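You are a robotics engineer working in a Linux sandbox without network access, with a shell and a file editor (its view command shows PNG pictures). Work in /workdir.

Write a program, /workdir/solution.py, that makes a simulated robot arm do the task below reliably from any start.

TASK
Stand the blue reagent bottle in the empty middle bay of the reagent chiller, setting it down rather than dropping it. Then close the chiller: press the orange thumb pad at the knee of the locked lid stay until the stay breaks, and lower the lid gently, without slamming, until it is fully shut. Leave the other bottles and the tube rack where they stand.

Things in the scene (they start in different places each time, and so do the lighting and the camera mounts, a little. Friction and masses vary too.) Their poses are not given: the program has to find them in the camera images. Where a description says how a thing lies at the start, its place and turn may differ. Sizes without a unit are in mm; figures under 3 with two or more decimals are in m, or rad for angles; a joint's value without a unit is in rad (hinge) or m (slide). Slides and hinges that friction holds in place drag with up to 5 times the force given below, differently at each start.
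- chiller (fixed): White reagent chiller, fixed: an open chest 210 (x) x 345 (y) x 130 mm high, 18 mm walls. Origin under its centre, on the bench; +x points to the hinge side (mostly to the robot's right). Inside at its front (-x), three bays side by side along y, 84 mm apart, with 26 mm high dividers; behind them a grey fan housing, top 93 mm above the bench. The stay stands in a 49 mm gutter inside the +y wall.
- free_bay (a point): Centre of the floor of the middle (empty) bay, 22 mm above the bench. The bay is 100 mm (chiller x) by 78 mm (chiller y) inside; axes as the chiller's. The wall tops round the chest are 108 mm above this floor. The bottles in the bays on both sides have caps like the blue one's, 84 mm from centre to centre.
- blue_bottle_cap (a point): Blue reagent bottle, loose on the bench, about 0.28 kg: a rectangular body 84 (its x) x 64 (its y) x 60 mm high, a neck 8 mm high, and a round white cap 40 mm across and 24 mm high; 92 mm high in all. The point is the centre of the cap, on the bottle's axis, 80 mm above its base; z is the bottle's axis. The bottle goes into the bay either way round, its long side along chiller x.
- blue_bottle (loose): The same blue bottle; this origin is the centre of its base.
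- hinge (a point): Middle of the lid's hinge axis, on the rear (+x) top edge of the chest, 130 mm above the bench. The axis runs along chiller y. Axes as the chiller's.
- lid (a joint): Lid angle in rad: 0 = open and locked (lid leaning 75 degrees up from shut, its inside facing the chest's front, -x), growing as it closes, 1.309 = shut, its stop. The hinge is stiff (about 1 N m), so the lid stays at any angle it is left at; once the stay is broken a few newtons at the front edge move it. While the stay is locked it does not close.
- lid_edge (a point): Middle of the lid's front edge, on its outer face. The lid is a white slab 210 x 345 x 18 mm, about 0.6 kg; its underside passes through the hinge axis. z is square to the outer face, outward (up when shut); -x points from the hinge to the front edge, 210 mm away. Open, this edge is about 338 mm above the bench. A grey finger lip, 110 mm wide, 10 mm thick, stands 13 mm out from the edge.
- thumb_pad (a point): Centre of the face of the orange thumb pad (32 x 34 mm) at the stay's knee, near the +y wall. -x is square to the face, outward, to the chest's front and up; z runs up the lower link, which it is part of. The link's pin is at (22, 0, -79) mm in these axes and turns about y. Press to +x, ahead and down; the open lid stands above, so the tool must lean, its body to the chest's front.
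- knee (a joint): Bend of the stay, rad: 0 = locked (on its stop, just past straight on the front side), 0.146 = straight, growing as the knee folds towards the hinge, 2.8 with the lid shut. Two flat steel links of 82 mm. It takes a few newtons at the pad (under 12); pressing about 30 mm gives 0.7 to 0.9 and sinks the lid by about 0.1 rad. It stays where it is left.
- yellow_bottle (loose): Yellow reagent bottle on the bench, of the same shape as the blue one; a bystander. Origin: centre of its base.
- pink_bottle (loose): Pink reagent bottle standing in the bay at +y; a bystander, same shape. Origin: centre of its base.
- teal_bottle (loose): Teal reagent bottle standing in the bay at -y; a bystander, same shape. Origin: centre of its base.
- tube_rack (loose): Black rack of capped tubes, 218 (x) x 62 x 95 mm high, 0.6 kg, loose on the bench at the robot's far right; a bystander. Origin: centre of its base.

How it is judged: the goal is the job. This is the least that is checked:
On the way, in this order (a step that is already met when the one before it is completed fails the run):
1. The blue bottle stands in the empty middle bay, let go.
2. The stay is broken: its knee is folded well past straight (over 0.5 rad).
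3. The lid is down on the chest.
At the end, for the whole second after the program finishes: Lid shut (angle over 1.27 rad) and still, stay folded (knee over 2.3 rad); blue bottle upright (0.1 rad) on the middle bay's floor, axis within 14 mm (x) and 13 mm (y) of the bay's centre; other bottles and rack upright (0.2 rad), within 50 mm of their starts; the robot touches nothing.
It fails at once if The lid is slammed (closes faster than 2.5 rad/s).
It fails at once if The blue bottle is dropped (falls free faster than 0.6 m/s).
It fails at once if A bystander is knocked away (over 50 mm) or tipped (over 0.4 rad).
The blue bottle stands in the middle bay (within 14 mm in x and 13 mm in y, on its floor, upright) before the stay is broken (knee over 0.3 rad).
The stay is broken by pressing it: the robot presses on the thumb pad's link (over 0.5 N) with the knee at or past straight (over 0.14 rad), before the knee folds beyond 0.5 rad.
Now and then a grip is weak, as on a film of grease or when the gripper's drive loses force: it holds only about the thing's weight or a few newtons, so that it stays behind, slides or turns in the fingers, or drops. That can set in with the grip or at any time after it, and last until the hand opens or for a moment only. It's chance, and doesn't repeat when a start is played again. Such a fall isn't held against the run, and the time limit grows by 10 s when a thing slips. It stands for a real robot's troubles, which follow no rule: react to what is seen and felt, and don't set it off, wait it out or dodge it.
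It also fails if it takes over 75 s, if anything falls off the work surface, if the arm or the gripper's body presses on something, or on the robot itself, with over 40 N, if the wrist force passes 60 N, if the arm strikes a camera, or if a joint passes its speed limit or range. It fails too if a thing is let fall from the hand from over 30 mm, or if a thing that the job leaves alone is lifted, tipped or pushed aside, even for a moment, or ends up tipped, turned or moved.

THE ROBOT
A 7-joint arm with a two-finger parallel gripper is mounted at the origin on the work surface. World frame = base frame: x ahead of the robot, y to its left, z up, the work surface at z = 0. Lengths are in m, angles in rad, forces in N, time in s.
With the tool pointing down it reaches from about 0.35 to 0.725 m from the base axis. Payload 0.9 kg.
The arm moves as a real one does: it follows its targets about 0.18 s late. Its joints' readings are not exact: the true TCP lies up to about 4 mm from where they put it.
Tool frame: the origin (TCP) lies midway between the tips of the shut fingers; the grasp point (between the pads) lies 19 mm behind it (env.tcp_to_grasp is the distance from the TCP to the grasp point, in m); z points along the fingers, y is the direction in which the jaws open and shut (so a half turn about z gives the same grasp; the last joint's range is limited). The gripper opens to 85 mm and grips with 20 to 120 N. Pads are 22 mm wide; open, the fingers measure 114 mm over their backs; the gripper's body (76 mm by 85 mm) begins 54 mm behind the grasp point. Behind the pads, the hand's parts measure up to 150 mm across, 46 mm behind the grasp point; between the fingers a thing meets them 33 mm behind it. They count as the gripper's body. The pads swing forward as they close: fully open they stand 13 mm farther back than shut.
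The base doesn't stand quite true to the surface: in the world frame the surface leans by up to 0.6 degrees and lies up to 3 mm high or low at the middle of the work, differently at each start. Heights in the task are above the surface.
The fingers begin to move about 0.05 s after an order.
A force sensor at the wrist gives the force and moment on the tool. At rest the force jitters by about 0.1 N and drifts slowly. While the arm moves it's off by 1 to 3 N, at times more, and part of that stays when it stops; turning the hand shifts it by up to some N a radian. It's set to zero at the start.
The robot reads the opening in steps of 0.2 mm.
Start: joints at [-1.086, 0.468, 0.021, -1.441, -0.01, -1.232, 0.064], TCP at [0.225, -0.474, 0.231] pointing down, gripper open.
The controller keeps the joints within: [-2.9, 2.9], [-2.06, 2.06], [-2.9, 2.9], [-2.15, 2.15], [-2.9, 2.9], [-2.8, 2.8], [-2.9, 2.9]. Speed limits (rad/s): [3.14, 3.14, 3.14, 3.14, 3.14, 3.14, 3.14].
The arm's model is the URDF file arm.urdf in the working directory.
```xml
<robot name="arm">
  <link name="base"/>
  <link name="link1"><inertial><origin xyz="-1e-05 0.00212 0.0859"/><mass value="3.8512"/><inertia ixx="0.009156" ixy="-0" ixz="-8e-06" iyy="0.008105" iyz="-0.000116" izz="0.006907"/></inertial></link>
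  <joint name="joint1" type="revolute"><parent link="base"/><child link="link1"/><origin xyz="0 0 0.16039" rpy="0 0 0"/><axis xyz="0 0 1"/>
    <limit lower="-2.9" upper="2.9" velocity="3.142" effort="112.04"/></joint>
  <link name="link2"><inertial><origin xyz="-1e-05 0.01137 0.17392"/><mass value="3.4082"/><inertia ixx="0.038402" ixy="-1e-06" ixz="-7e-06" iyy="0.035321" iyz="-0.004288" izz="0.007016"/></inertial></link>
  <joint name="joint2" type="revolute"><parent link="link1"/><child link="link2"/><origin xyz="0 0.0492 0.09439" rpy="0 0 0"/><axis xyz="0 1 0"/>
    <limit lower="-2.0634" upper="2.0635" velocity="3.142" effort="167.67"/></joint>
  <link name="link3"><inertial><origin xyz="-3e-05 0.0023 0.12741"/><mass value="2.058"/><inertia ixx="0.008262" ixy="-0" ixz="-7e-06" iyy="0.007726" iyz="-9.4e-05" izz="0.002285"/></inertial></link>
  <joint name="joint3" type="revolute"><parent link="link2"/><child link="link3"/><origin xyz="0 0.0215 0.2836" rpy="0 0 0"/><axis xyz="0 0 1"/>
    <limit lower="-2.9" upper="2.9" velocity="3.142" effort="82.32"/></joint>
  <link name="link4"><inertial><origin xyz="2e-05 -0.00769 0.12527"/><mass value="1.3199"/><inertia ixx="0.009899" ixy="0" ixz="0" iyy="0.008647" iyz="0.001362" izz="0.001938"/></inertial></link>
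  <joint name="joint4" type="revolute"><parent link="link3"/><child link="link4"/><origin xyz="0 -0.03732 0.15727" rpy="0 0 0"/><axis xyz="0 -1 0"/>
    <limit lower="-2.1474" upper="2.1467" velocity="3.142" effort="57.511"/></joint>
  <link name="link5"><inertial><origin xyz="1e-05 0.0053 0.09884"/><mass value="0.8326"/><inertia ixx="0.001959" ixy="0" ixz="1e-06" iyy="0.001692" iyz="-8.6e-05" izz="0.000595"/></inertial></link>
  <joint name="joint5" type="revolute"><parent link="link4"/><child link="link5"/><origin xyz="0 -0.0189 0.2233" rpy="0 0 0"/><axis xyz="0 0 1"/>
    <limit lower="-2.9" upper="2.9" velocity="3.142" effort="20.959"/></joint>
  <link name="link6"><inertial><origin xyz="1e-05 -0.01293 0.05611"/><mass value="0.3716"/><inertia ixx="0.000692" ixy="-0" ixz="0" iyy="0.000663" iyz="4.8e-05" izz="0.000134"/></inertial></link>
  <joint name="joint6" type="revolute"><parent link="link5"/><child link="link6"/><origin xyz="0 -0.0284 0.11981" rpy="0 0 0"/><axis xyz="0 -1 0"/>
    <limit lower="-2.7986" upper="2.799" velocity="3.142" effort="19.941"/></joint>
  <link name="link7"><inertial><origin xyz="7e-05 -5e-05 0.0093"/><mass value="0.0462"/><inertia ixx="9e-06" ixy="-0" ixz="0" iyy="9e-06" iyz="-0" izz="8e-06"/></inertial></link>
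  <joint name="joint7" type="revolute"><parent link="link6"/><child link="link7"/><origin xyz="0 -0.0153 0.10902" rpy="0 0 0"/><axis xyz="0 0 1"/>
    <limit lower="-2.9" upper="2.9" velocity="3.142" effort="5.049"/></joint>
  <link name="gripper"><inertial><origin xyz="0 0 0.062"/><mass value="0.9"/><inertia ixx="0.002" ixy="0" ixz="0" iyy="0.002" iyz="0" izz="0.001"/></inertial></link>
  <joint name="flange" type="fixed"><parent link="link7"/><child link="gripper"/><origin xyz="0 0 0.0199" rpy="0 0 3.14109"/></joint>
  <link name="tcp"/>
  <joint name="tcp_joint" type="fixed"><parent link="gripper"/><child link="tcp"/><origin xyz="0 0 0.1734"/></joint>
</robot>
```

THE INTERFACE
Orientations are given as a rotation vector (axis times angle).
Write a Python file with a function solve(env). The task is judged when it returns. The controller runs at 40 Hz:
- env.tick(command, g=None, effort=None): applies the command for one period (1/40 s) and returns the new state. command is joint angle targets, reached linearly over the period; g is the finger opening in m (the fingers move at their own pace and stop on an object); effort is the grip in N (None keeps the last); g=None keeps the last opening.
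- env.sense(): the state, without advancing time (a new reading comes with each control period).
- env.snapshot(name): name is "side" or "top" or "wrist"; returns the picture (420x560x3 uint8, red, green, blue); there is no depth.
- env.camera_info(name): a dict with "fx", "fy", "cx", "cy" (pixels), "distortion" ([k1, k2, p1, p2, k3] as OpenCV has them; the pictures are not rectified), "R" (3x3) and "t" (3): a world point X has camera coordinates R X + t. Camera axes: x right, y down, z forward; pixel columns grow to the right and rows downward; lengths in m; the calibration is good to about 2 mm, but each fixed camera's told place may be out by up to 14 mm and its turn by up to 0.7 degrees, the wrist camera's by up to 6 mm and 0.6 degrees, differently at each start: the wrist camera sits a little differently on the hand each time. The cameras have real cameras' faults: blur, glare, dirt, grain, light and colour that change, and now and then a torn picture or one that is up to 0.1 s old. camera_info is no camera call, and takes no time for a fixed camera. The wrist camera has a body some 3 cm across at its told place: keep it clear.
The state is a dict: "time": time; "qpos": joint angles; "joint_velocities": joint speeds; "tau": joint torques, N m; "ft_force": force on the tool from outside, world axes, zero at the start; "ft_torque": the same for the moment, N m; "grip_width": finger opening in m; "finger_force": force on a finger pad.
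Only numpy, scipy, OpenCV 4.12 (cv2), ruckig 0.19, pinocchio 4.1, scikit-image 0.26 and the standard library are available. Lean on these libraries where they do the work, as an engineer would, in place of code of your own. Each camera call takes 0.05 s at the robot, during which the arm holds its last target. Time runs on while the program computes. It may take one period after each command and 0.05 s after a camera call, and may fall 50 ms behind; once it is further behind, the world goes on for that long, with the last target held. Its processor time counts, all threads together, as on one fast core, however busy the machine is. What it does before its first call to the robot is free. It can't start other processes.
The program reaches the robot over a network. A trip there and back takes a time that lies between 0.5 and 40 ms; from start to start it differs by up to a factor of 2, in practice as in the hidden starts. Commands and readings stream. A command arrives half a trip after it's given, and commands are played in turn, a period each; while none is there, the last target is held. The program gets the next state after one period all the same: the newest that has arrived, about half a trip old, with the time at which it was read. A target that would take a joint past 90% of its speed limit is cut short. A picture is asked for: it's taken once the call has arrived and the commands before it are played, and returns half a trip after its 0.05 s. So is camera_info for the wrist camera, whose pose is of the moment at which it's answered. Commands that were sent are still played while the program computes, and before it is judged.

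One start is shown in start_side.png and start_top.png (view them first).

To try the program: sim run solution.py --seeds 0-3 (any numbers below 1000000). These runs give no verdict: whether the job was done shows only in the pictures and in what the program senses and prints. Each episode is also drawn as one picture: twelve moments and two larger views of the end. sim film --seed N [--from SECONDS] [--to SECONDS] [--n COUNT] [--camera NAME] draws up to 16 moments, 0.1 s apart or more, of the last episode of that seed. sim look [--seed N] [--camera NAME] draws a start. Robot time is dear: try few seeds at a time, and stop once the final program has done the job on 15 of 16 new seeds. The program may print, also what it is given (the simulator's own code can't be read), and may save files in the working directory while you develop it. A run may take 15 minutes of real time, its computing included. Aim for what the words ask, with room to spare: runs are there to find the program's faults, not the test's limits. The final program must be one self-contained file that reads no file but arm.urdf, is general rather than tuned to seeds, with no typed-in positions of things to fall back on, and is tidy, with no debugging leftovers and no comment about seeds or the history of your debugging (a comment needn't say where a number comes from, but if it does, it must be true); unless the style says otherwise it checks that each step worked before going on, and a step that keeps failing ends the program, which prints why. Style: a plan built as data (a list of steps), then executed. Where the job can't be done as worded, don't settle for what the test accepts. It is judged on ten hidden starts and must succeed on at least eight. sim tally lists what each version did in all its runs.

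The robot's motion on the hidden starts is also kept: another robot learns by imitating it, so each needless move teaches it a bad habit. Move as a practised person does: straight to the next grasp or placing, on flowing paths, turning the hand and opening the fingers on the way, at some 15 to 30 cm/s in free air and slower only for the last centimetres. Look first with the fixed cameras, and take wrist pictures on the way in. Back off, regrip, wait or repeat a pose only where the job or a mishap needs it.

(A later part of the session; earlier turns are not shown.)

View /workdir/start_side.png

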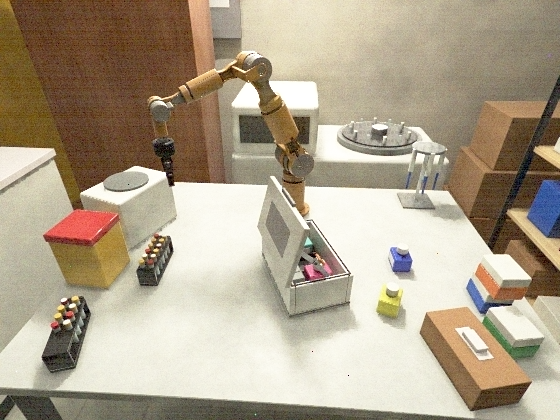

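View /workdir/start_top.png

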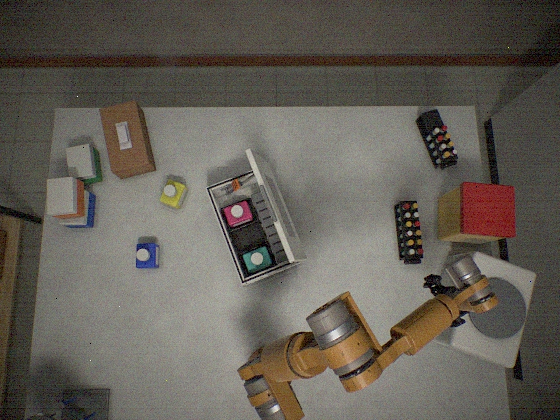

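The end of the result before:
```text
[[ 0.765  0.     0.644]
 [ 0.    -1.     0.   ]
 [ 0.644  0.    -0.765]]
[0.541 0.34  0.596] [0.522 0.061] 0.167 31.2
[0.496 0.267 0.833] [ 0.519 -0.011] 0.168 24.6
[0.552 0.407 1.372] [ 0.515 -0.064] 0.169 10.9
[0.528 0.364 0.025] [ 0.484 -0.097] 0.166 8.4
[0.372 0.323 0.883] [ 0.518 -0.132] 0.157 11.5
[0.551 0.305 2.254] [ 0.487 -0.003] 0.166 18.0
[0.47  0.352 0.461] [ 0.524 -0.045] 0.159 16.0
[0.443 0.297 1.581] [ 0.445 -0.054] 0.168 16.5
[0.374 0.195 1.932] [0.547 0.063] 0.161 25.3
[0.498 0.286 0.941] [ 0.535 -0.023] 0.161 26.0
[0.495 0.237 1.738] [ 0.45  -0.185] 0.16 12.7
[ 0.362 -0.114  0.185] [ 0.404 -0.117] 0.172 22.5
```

```bash
cd /workdir; sed -i 's/yaw,-.3\]/yaw,.3]/; s/yaw,-.7\]/yaw,.7]/' dev/survey.py; sim run dev/survey.py --seeds 0-2; ls data pics
```

```text
seed 0: ran (14.54 s)
  peaks (forces smoothed over 0.04 s; joint_speed as a share of its limit): {'wrist_N': 1.01, 'joint_speed': 0.43}
  printed:
    {'blue': array([0.52759564, 0.36447236, 0.02547104]), 'pink': array([ 0.56677645, -0.08504999,  1.66236358]), 'teal': array([ 0.40211889, -0.10943487,  1.7160064 ])}
    14402890
seed 1: ran (14.83 s)
  peaks (forces smoothed over 0.04 s; joint_speed as a share of its limit): {'wrist_N': 1.0, 'joint_speed': 0.37}
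  printed:
    {'blue': array([0.54097712, 0.34012491, 0.59621233]), 'pink': array([0.59346622, 0.10441143, 1.94720742]), 'teal': array([0.45034248, 0.01771819, 2.10092834])}
    14402861
seed 2: ran (14.52 s)
  peaks (forces smoothed over 0.04 s; joint_speed as a share of its limit): {'wrist_N': 1.03, 'joint_speed': 0.32}
  printed:
    {'blue': array([0.55159885, 0.40670651, 1.37234289]), 'pink': array([ 0.5986588 , -0.04746054,  1.7358738 ]), 'teal': array([ 0.43225268, -0.07959467,  1.6800455 ])}
    14402866
seed 0 drawn, picture: /workdir/pics/film_15_0.png
seed 1 drawn, picture: /workdir/pics/film_15_1.png
seed 2 drawn, picture: /workdir/pics/film_15_2.png
3 run
data:
p00.pkl
p01.pkl
p02.pkl
p03.pkl
p04.pkl
p05.pkl
p06.pkl
p07.pkl
p08.pkl
p09.pkl
p10.pkl
p11.pkl
s14402861.pkl
s14402866.pkl
s14402890.pkl

pics:
film_15_0.png
film_15_1.png
film_15_2.png
look_1.png
look_2.png
m_side.png
m_top.png
m_w.png
```

```bash
cd /workdir; mv data/s14402890.pkl data/s0.pkl; mv data/s14402861.pkl data/s1.pkl; mv data/s14402866.pkl data/s2.pkl; cat > dev/show.py <<'E'
import pickle,cv2,numpy as np,sys
L=pickle.load(open(sys.argv[1],'rb'))
ims=[]
for s in L['shots'][3:]:
    im=s['im'][:,:,::-1].copy();cv2.putText(im,s['tag'],(5,20),0,.6,(0,255,0),1);ims.append(im)
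    print(s['tag'],s['s0']['time'],s['s1']['time'],s['s2']['time'])
while len(ims)%3: ims.append(ims[0]*0)
cv2.imwrite(sys.argv[2],np.vstack([np.hstack(ims[i:i+3]) for i in range(0,len(ims),3)]))
E
python dev/show.py data/s0.pkl pics/a.png;python dev/show.py data/s1.pkl pics/b.png
```

View /workdir/pics/a.png

View /workdir/pics/b.png

View /workdir/pics/film_15_1.png

```text
high 4.4333 4.5 4.525
bay25_mv 4.95 5.0167 5.0333
bay25 5.8083 5.875 5.8917
bay19 6.9417 7.0083 7.025
pad1 8.175 8.2417 8.2583
pad2 9.3083 9.375 9.3917
blue24_mv 10.9667 11.0417 11.0583
blue24 11.9333 12.0 12.0167
blue15_mv 12.3667 12.4333 12.45
blue15 13.15 13.2167 13.2333
high 4.9417 5.0083 5.025
bay25_mv 5.45 5.5167 5.5333
bay25 6.3083 6.375 6.3917
bay19 7.4417 7.5167 7.5333
pad1 8.6833 8.75 8.7667
pad2 9.8167 9.8833 9.9
blue24_mv 11.3 11.375 11.3917
blue24 12.2167 12.2833 12.3
blue15_mv 12.65 12.7167 12.7333
blue15 13.4333 13.5 13.525
```

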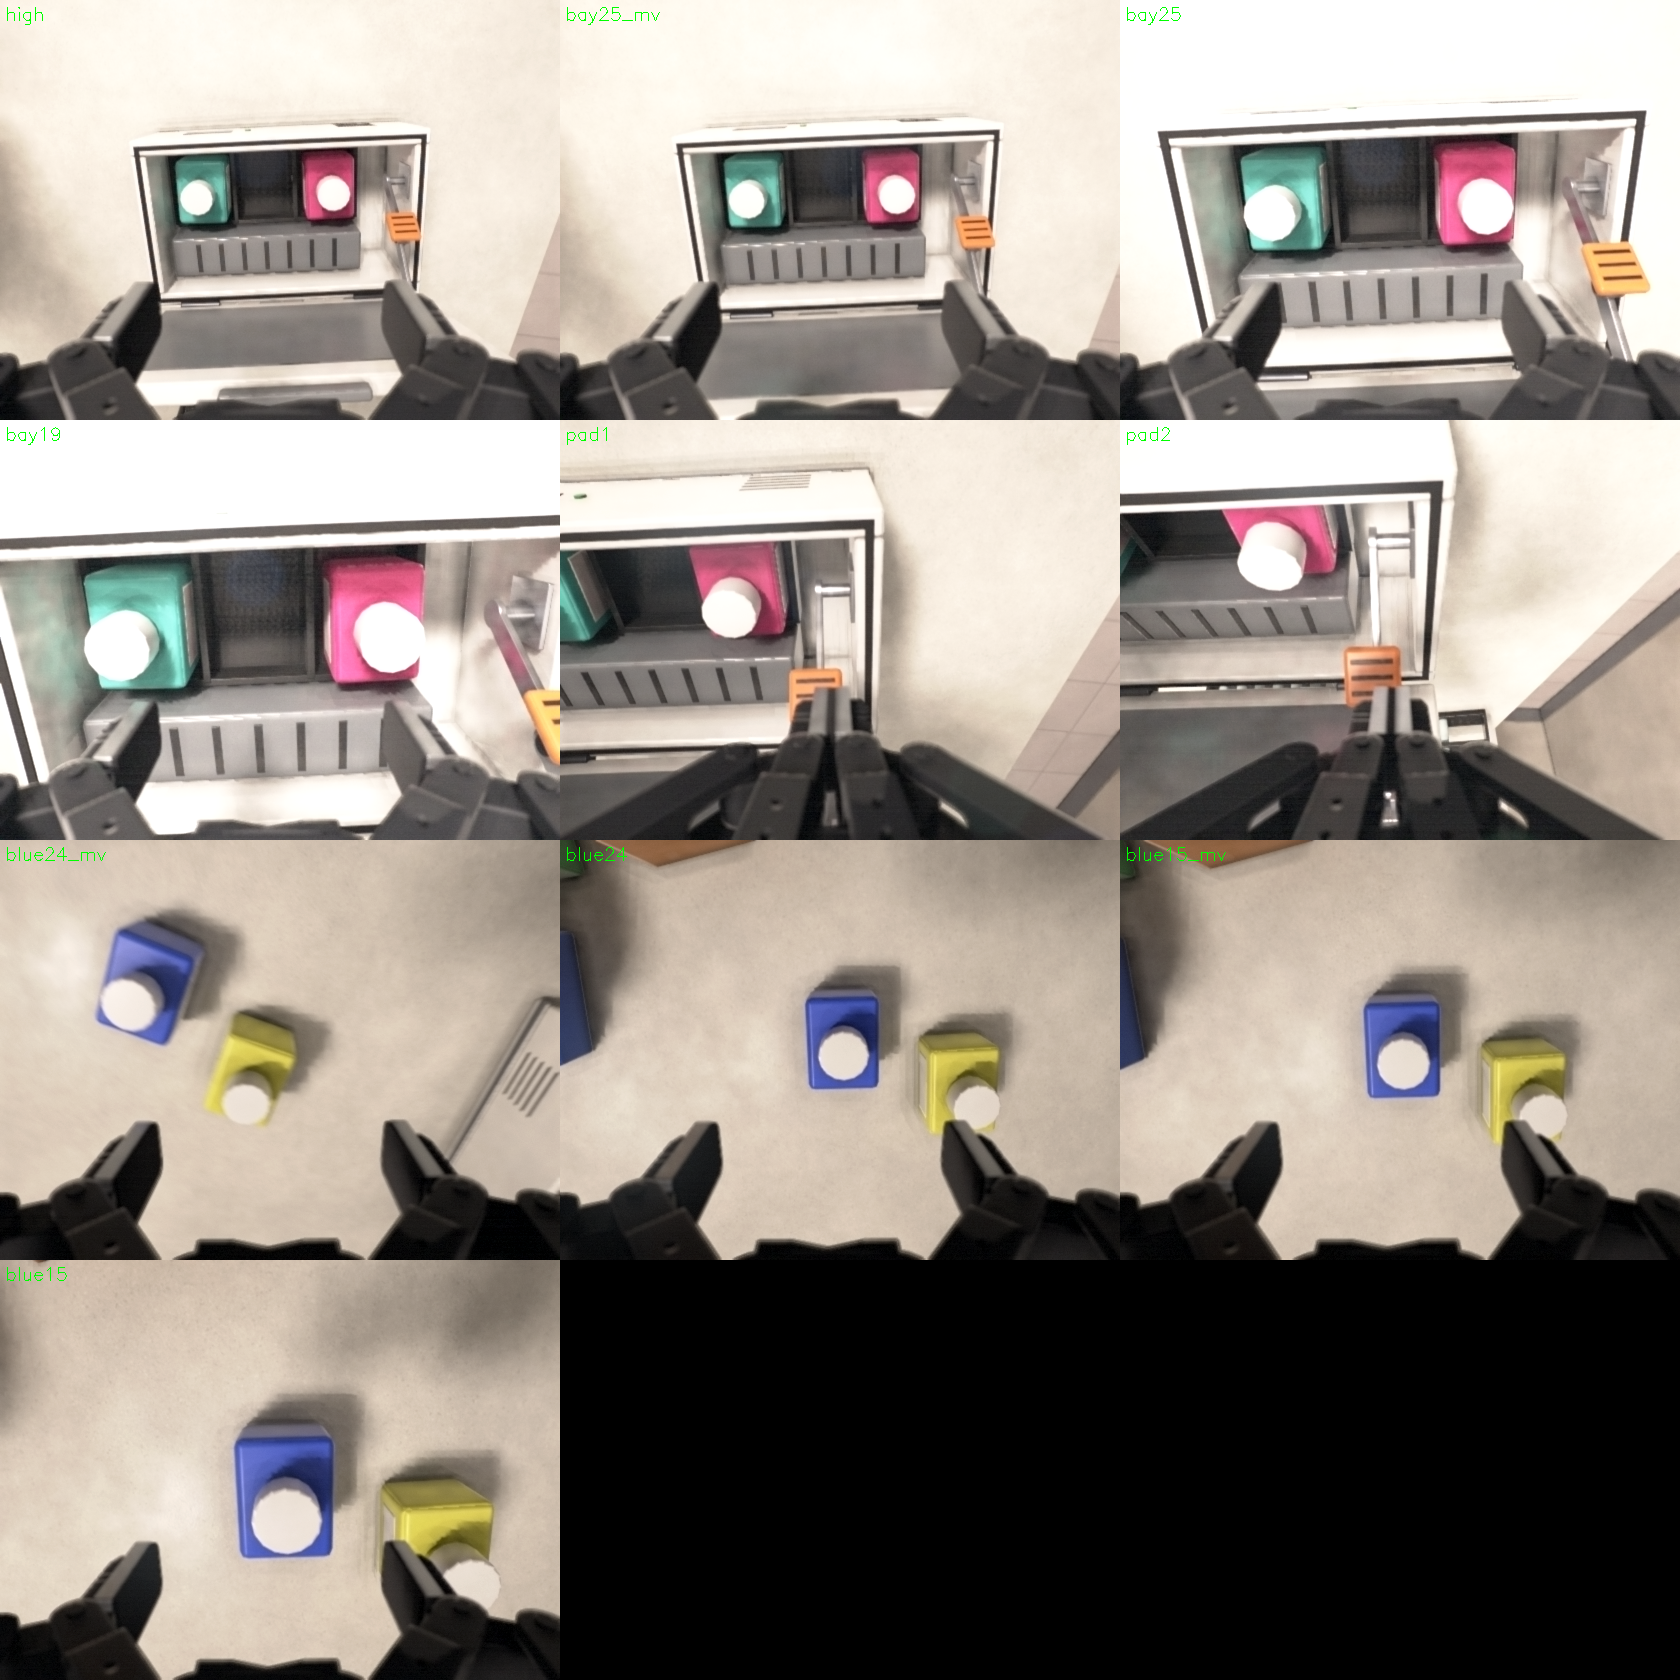

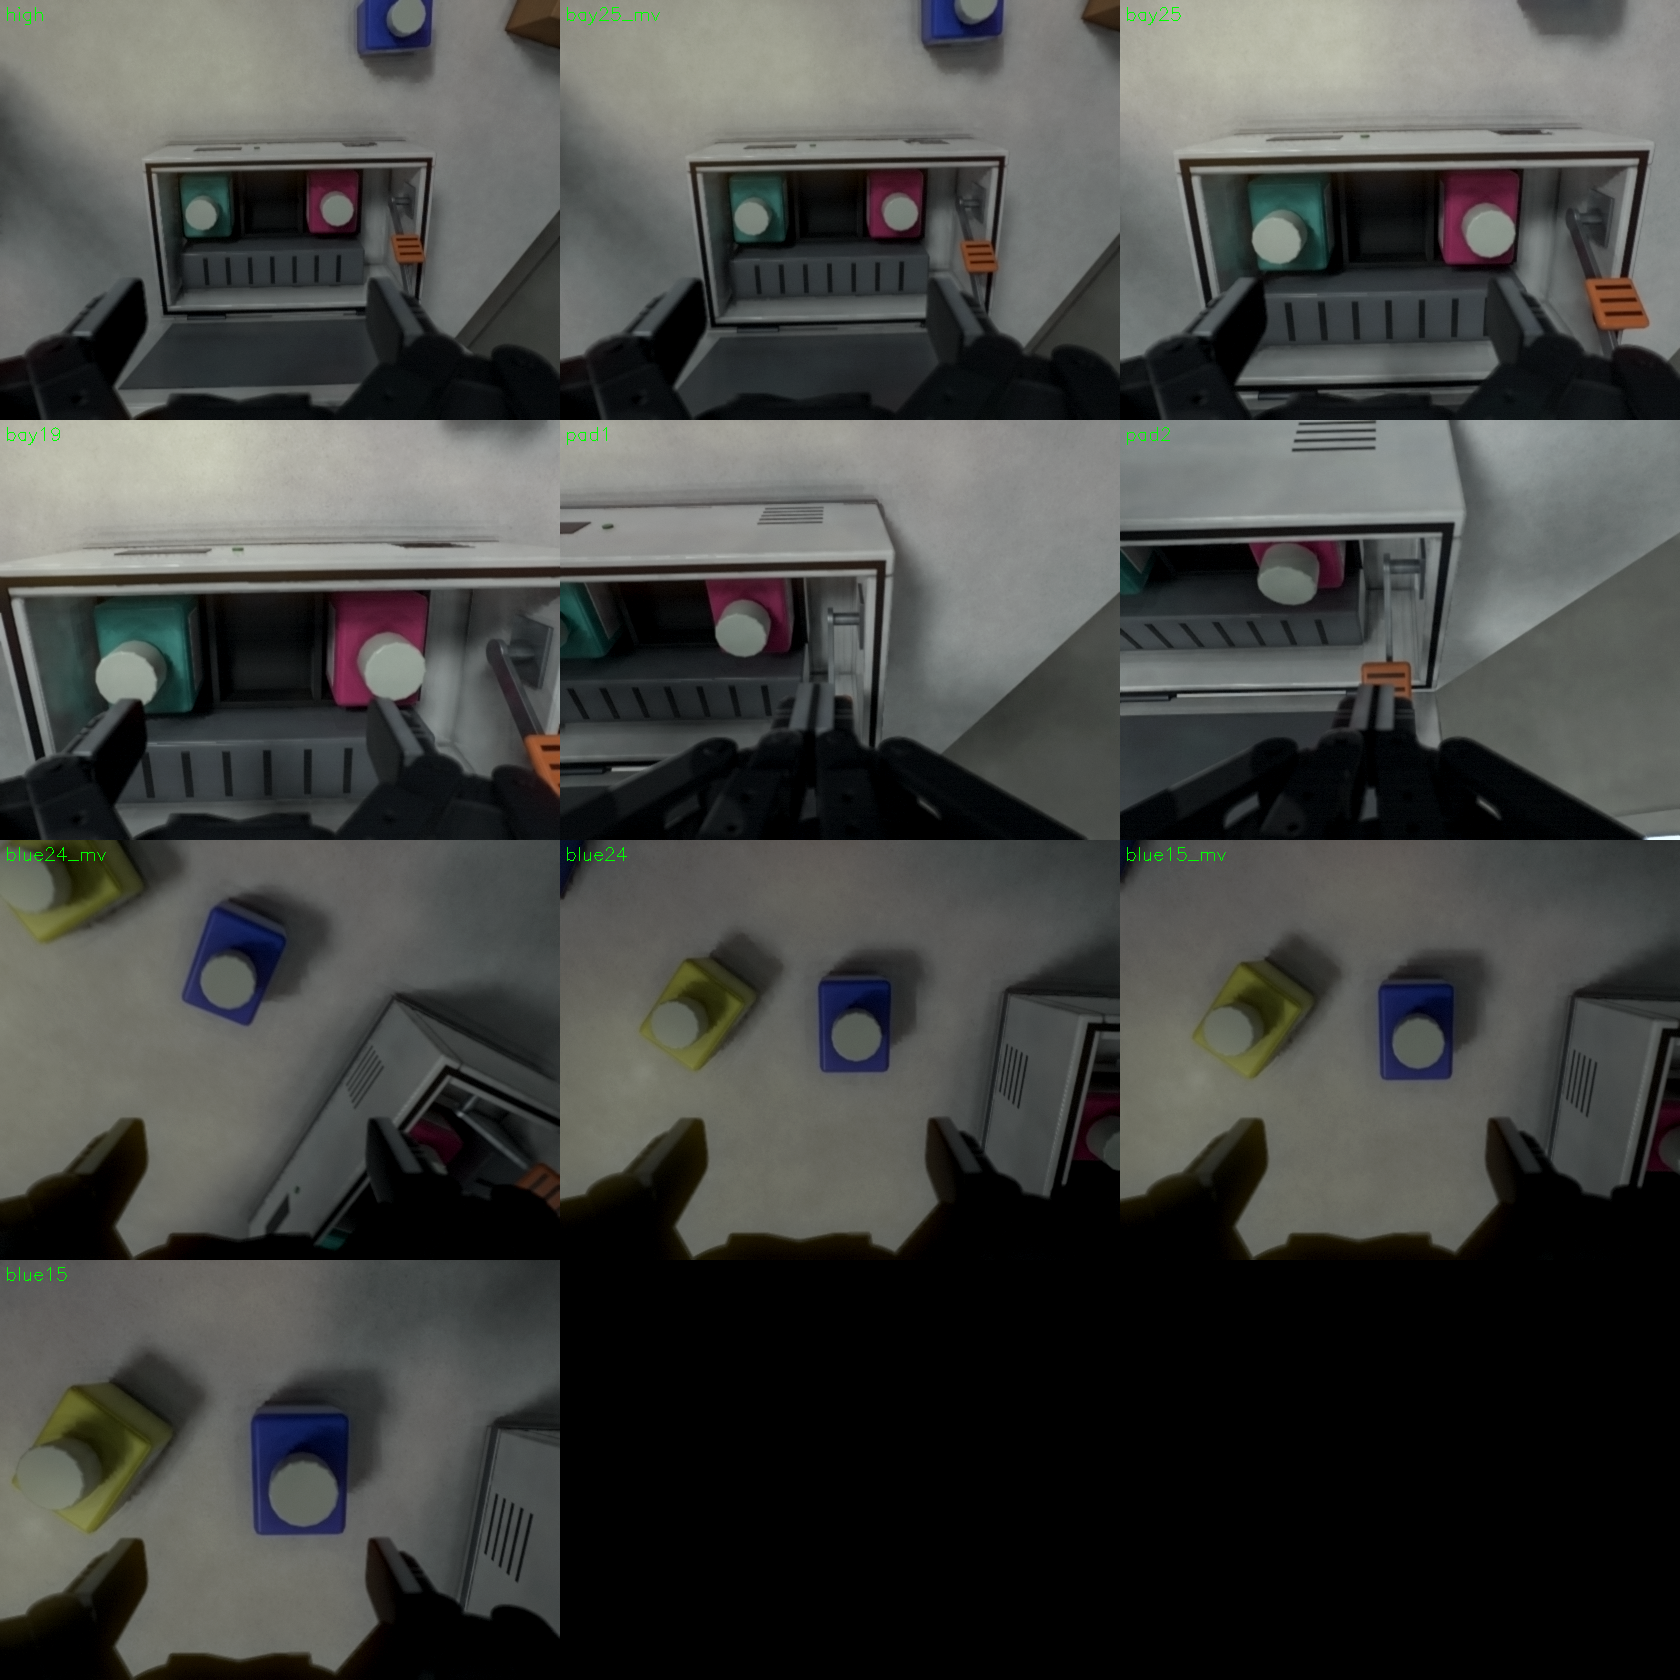

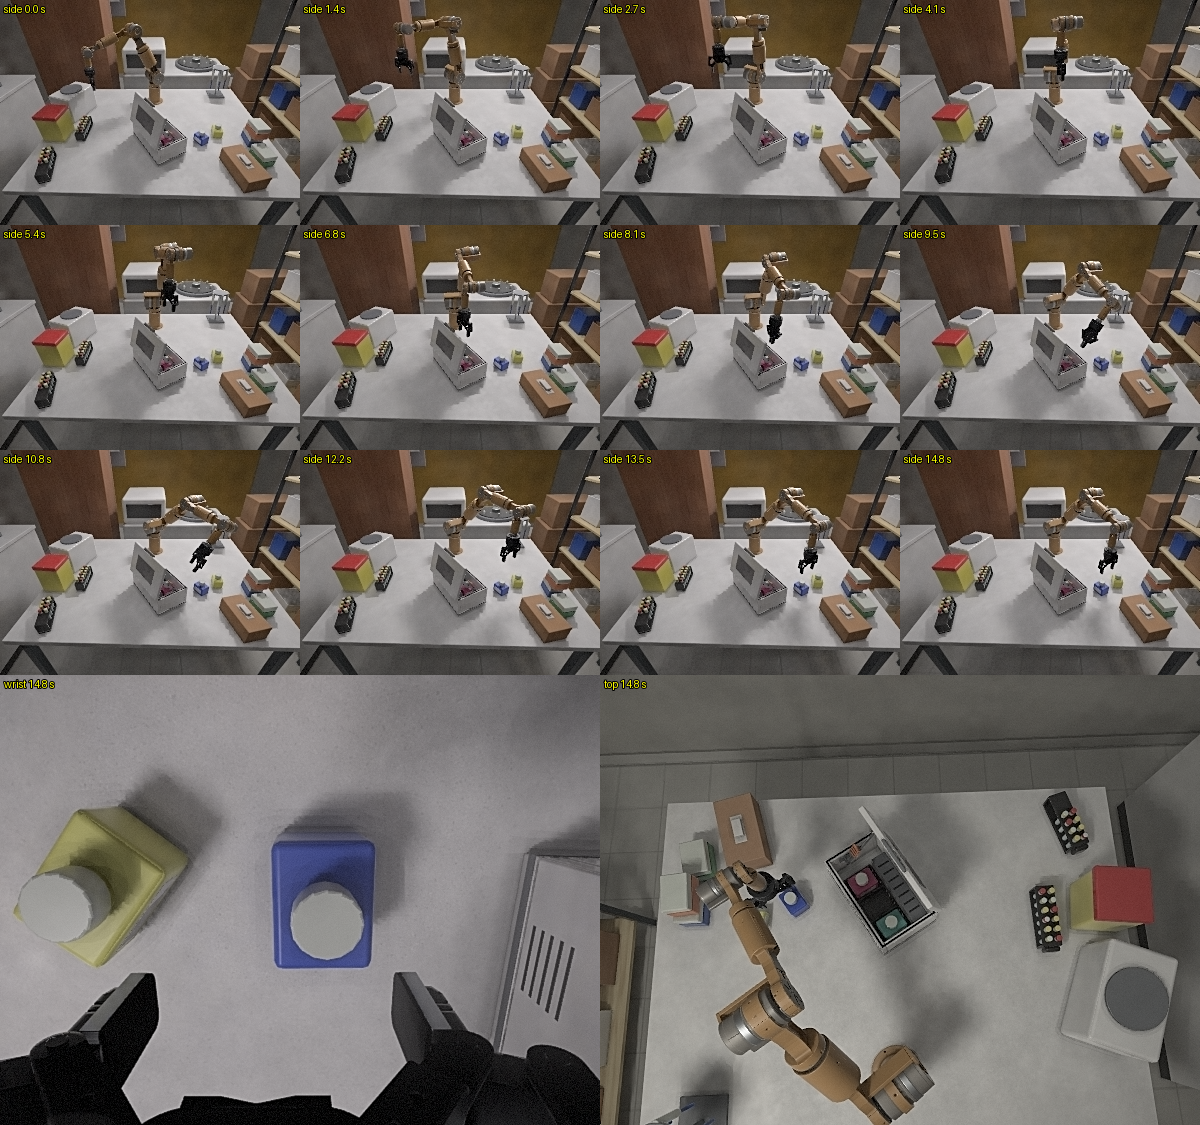

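```bash
cd /workdir; cat > dev/m3.py <<'E'
import pickle,cv2,numpy as np
D=[pickle.load(open('data/p%02d.pkl'%i,'rb')) for i in range(12)]
def g(im):
    im=im.astype(np.float32); return np.clip(255*(im/np.percentile(im,95))**0.6,0,255).astype(np.uint8)
C=np.array([[0.0012,-0.96,-0.2799,0.0716],[1,.0014,-.0007,.0043],[.0011,-.2799,.96,-.1415]])
i=D[0]['wrist_info'];K=np.array([[i['fx'],0,i['cx']],[0,i['fy'],i['cy']],[0,0,1]])
def pr(P): return cv2.projectPoints((np.array(P)-C[:,3])@C[:,:3],np.zeros(3),np.zeros(3),K,i['distortion'])[0][:,0]
rows=[]
for k in (2,3,6):
    im=cv2.resize(g(D[k]['wrist'][0][:,:,::-1])[250:420,70:490],None,fx=4,fy=4,interpolation=cv2.INTER_CUBIC)
    for s in(1,-1):
        P=pr([[.011,s*.0492,-.013],[.011,s*.04265,-.013],[-.011,s*.04265,-.013],[-.011,s*.04265,-.0505]]);print(P)
        cv2.polylines(im,[((P-[70,250]+.5)*4).astype(np.int32)],False,(0,0,255))
    rows.append(im)
cv2.imwrite('pics/a.png',np.vstack(rows))
E
python dev/m3.py
python - <<'E'
import pickle,cv2,numpy as np
L=pickle.load(open('/workdir/data/s2.pkl','rb'));S={s['tag']:s for s in L['shots']}
cv2.imwrite('/workdir/pics/b.png',np.vstack([cv2.resize(S[t]['im'][60:400,:,::-1],None,fx=3,fy=3,interpolation=cv2.INTER_CUBIC) for t in('bay25','pad2')]))
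E
```

View /workdir/pics/a.png

View /workdir/pics/b.png

```text
[[399.56871325 269.31965127]
 [382.22630831 269.38039191]
 [377.5583098  320.96182625]
 [408.45298616 391.73965535]]
[[137.19383066 268.80024084]
 [154.43515798 268.92153578]
 [159.92189234 320.44170593]
 [121.90355747 391.0282259 ]]
[[399.56871325 269.31965127]
 [382.22630831 269.38039191]
 [377.5583098  320.96182625]
 [408.45298616 391.73965535]]
[[137.19383066 268.80024084]
 [154.43515798 268.92153578]
 [159.92189234 320.44170593]
 [121.90355747 391.0282259 ]]
[[399.56871325 269.31965127]
 [382.22630831 269.38039191]
 [377.5583098  320.96182625]
 [408.45298616 391.73965535]]
[[137.19383066 268.80024084]
 [154.43515798 268.92153578]
 [159.92189234 320.44170593]
 [121.90355747 391.0282259 ]]
```

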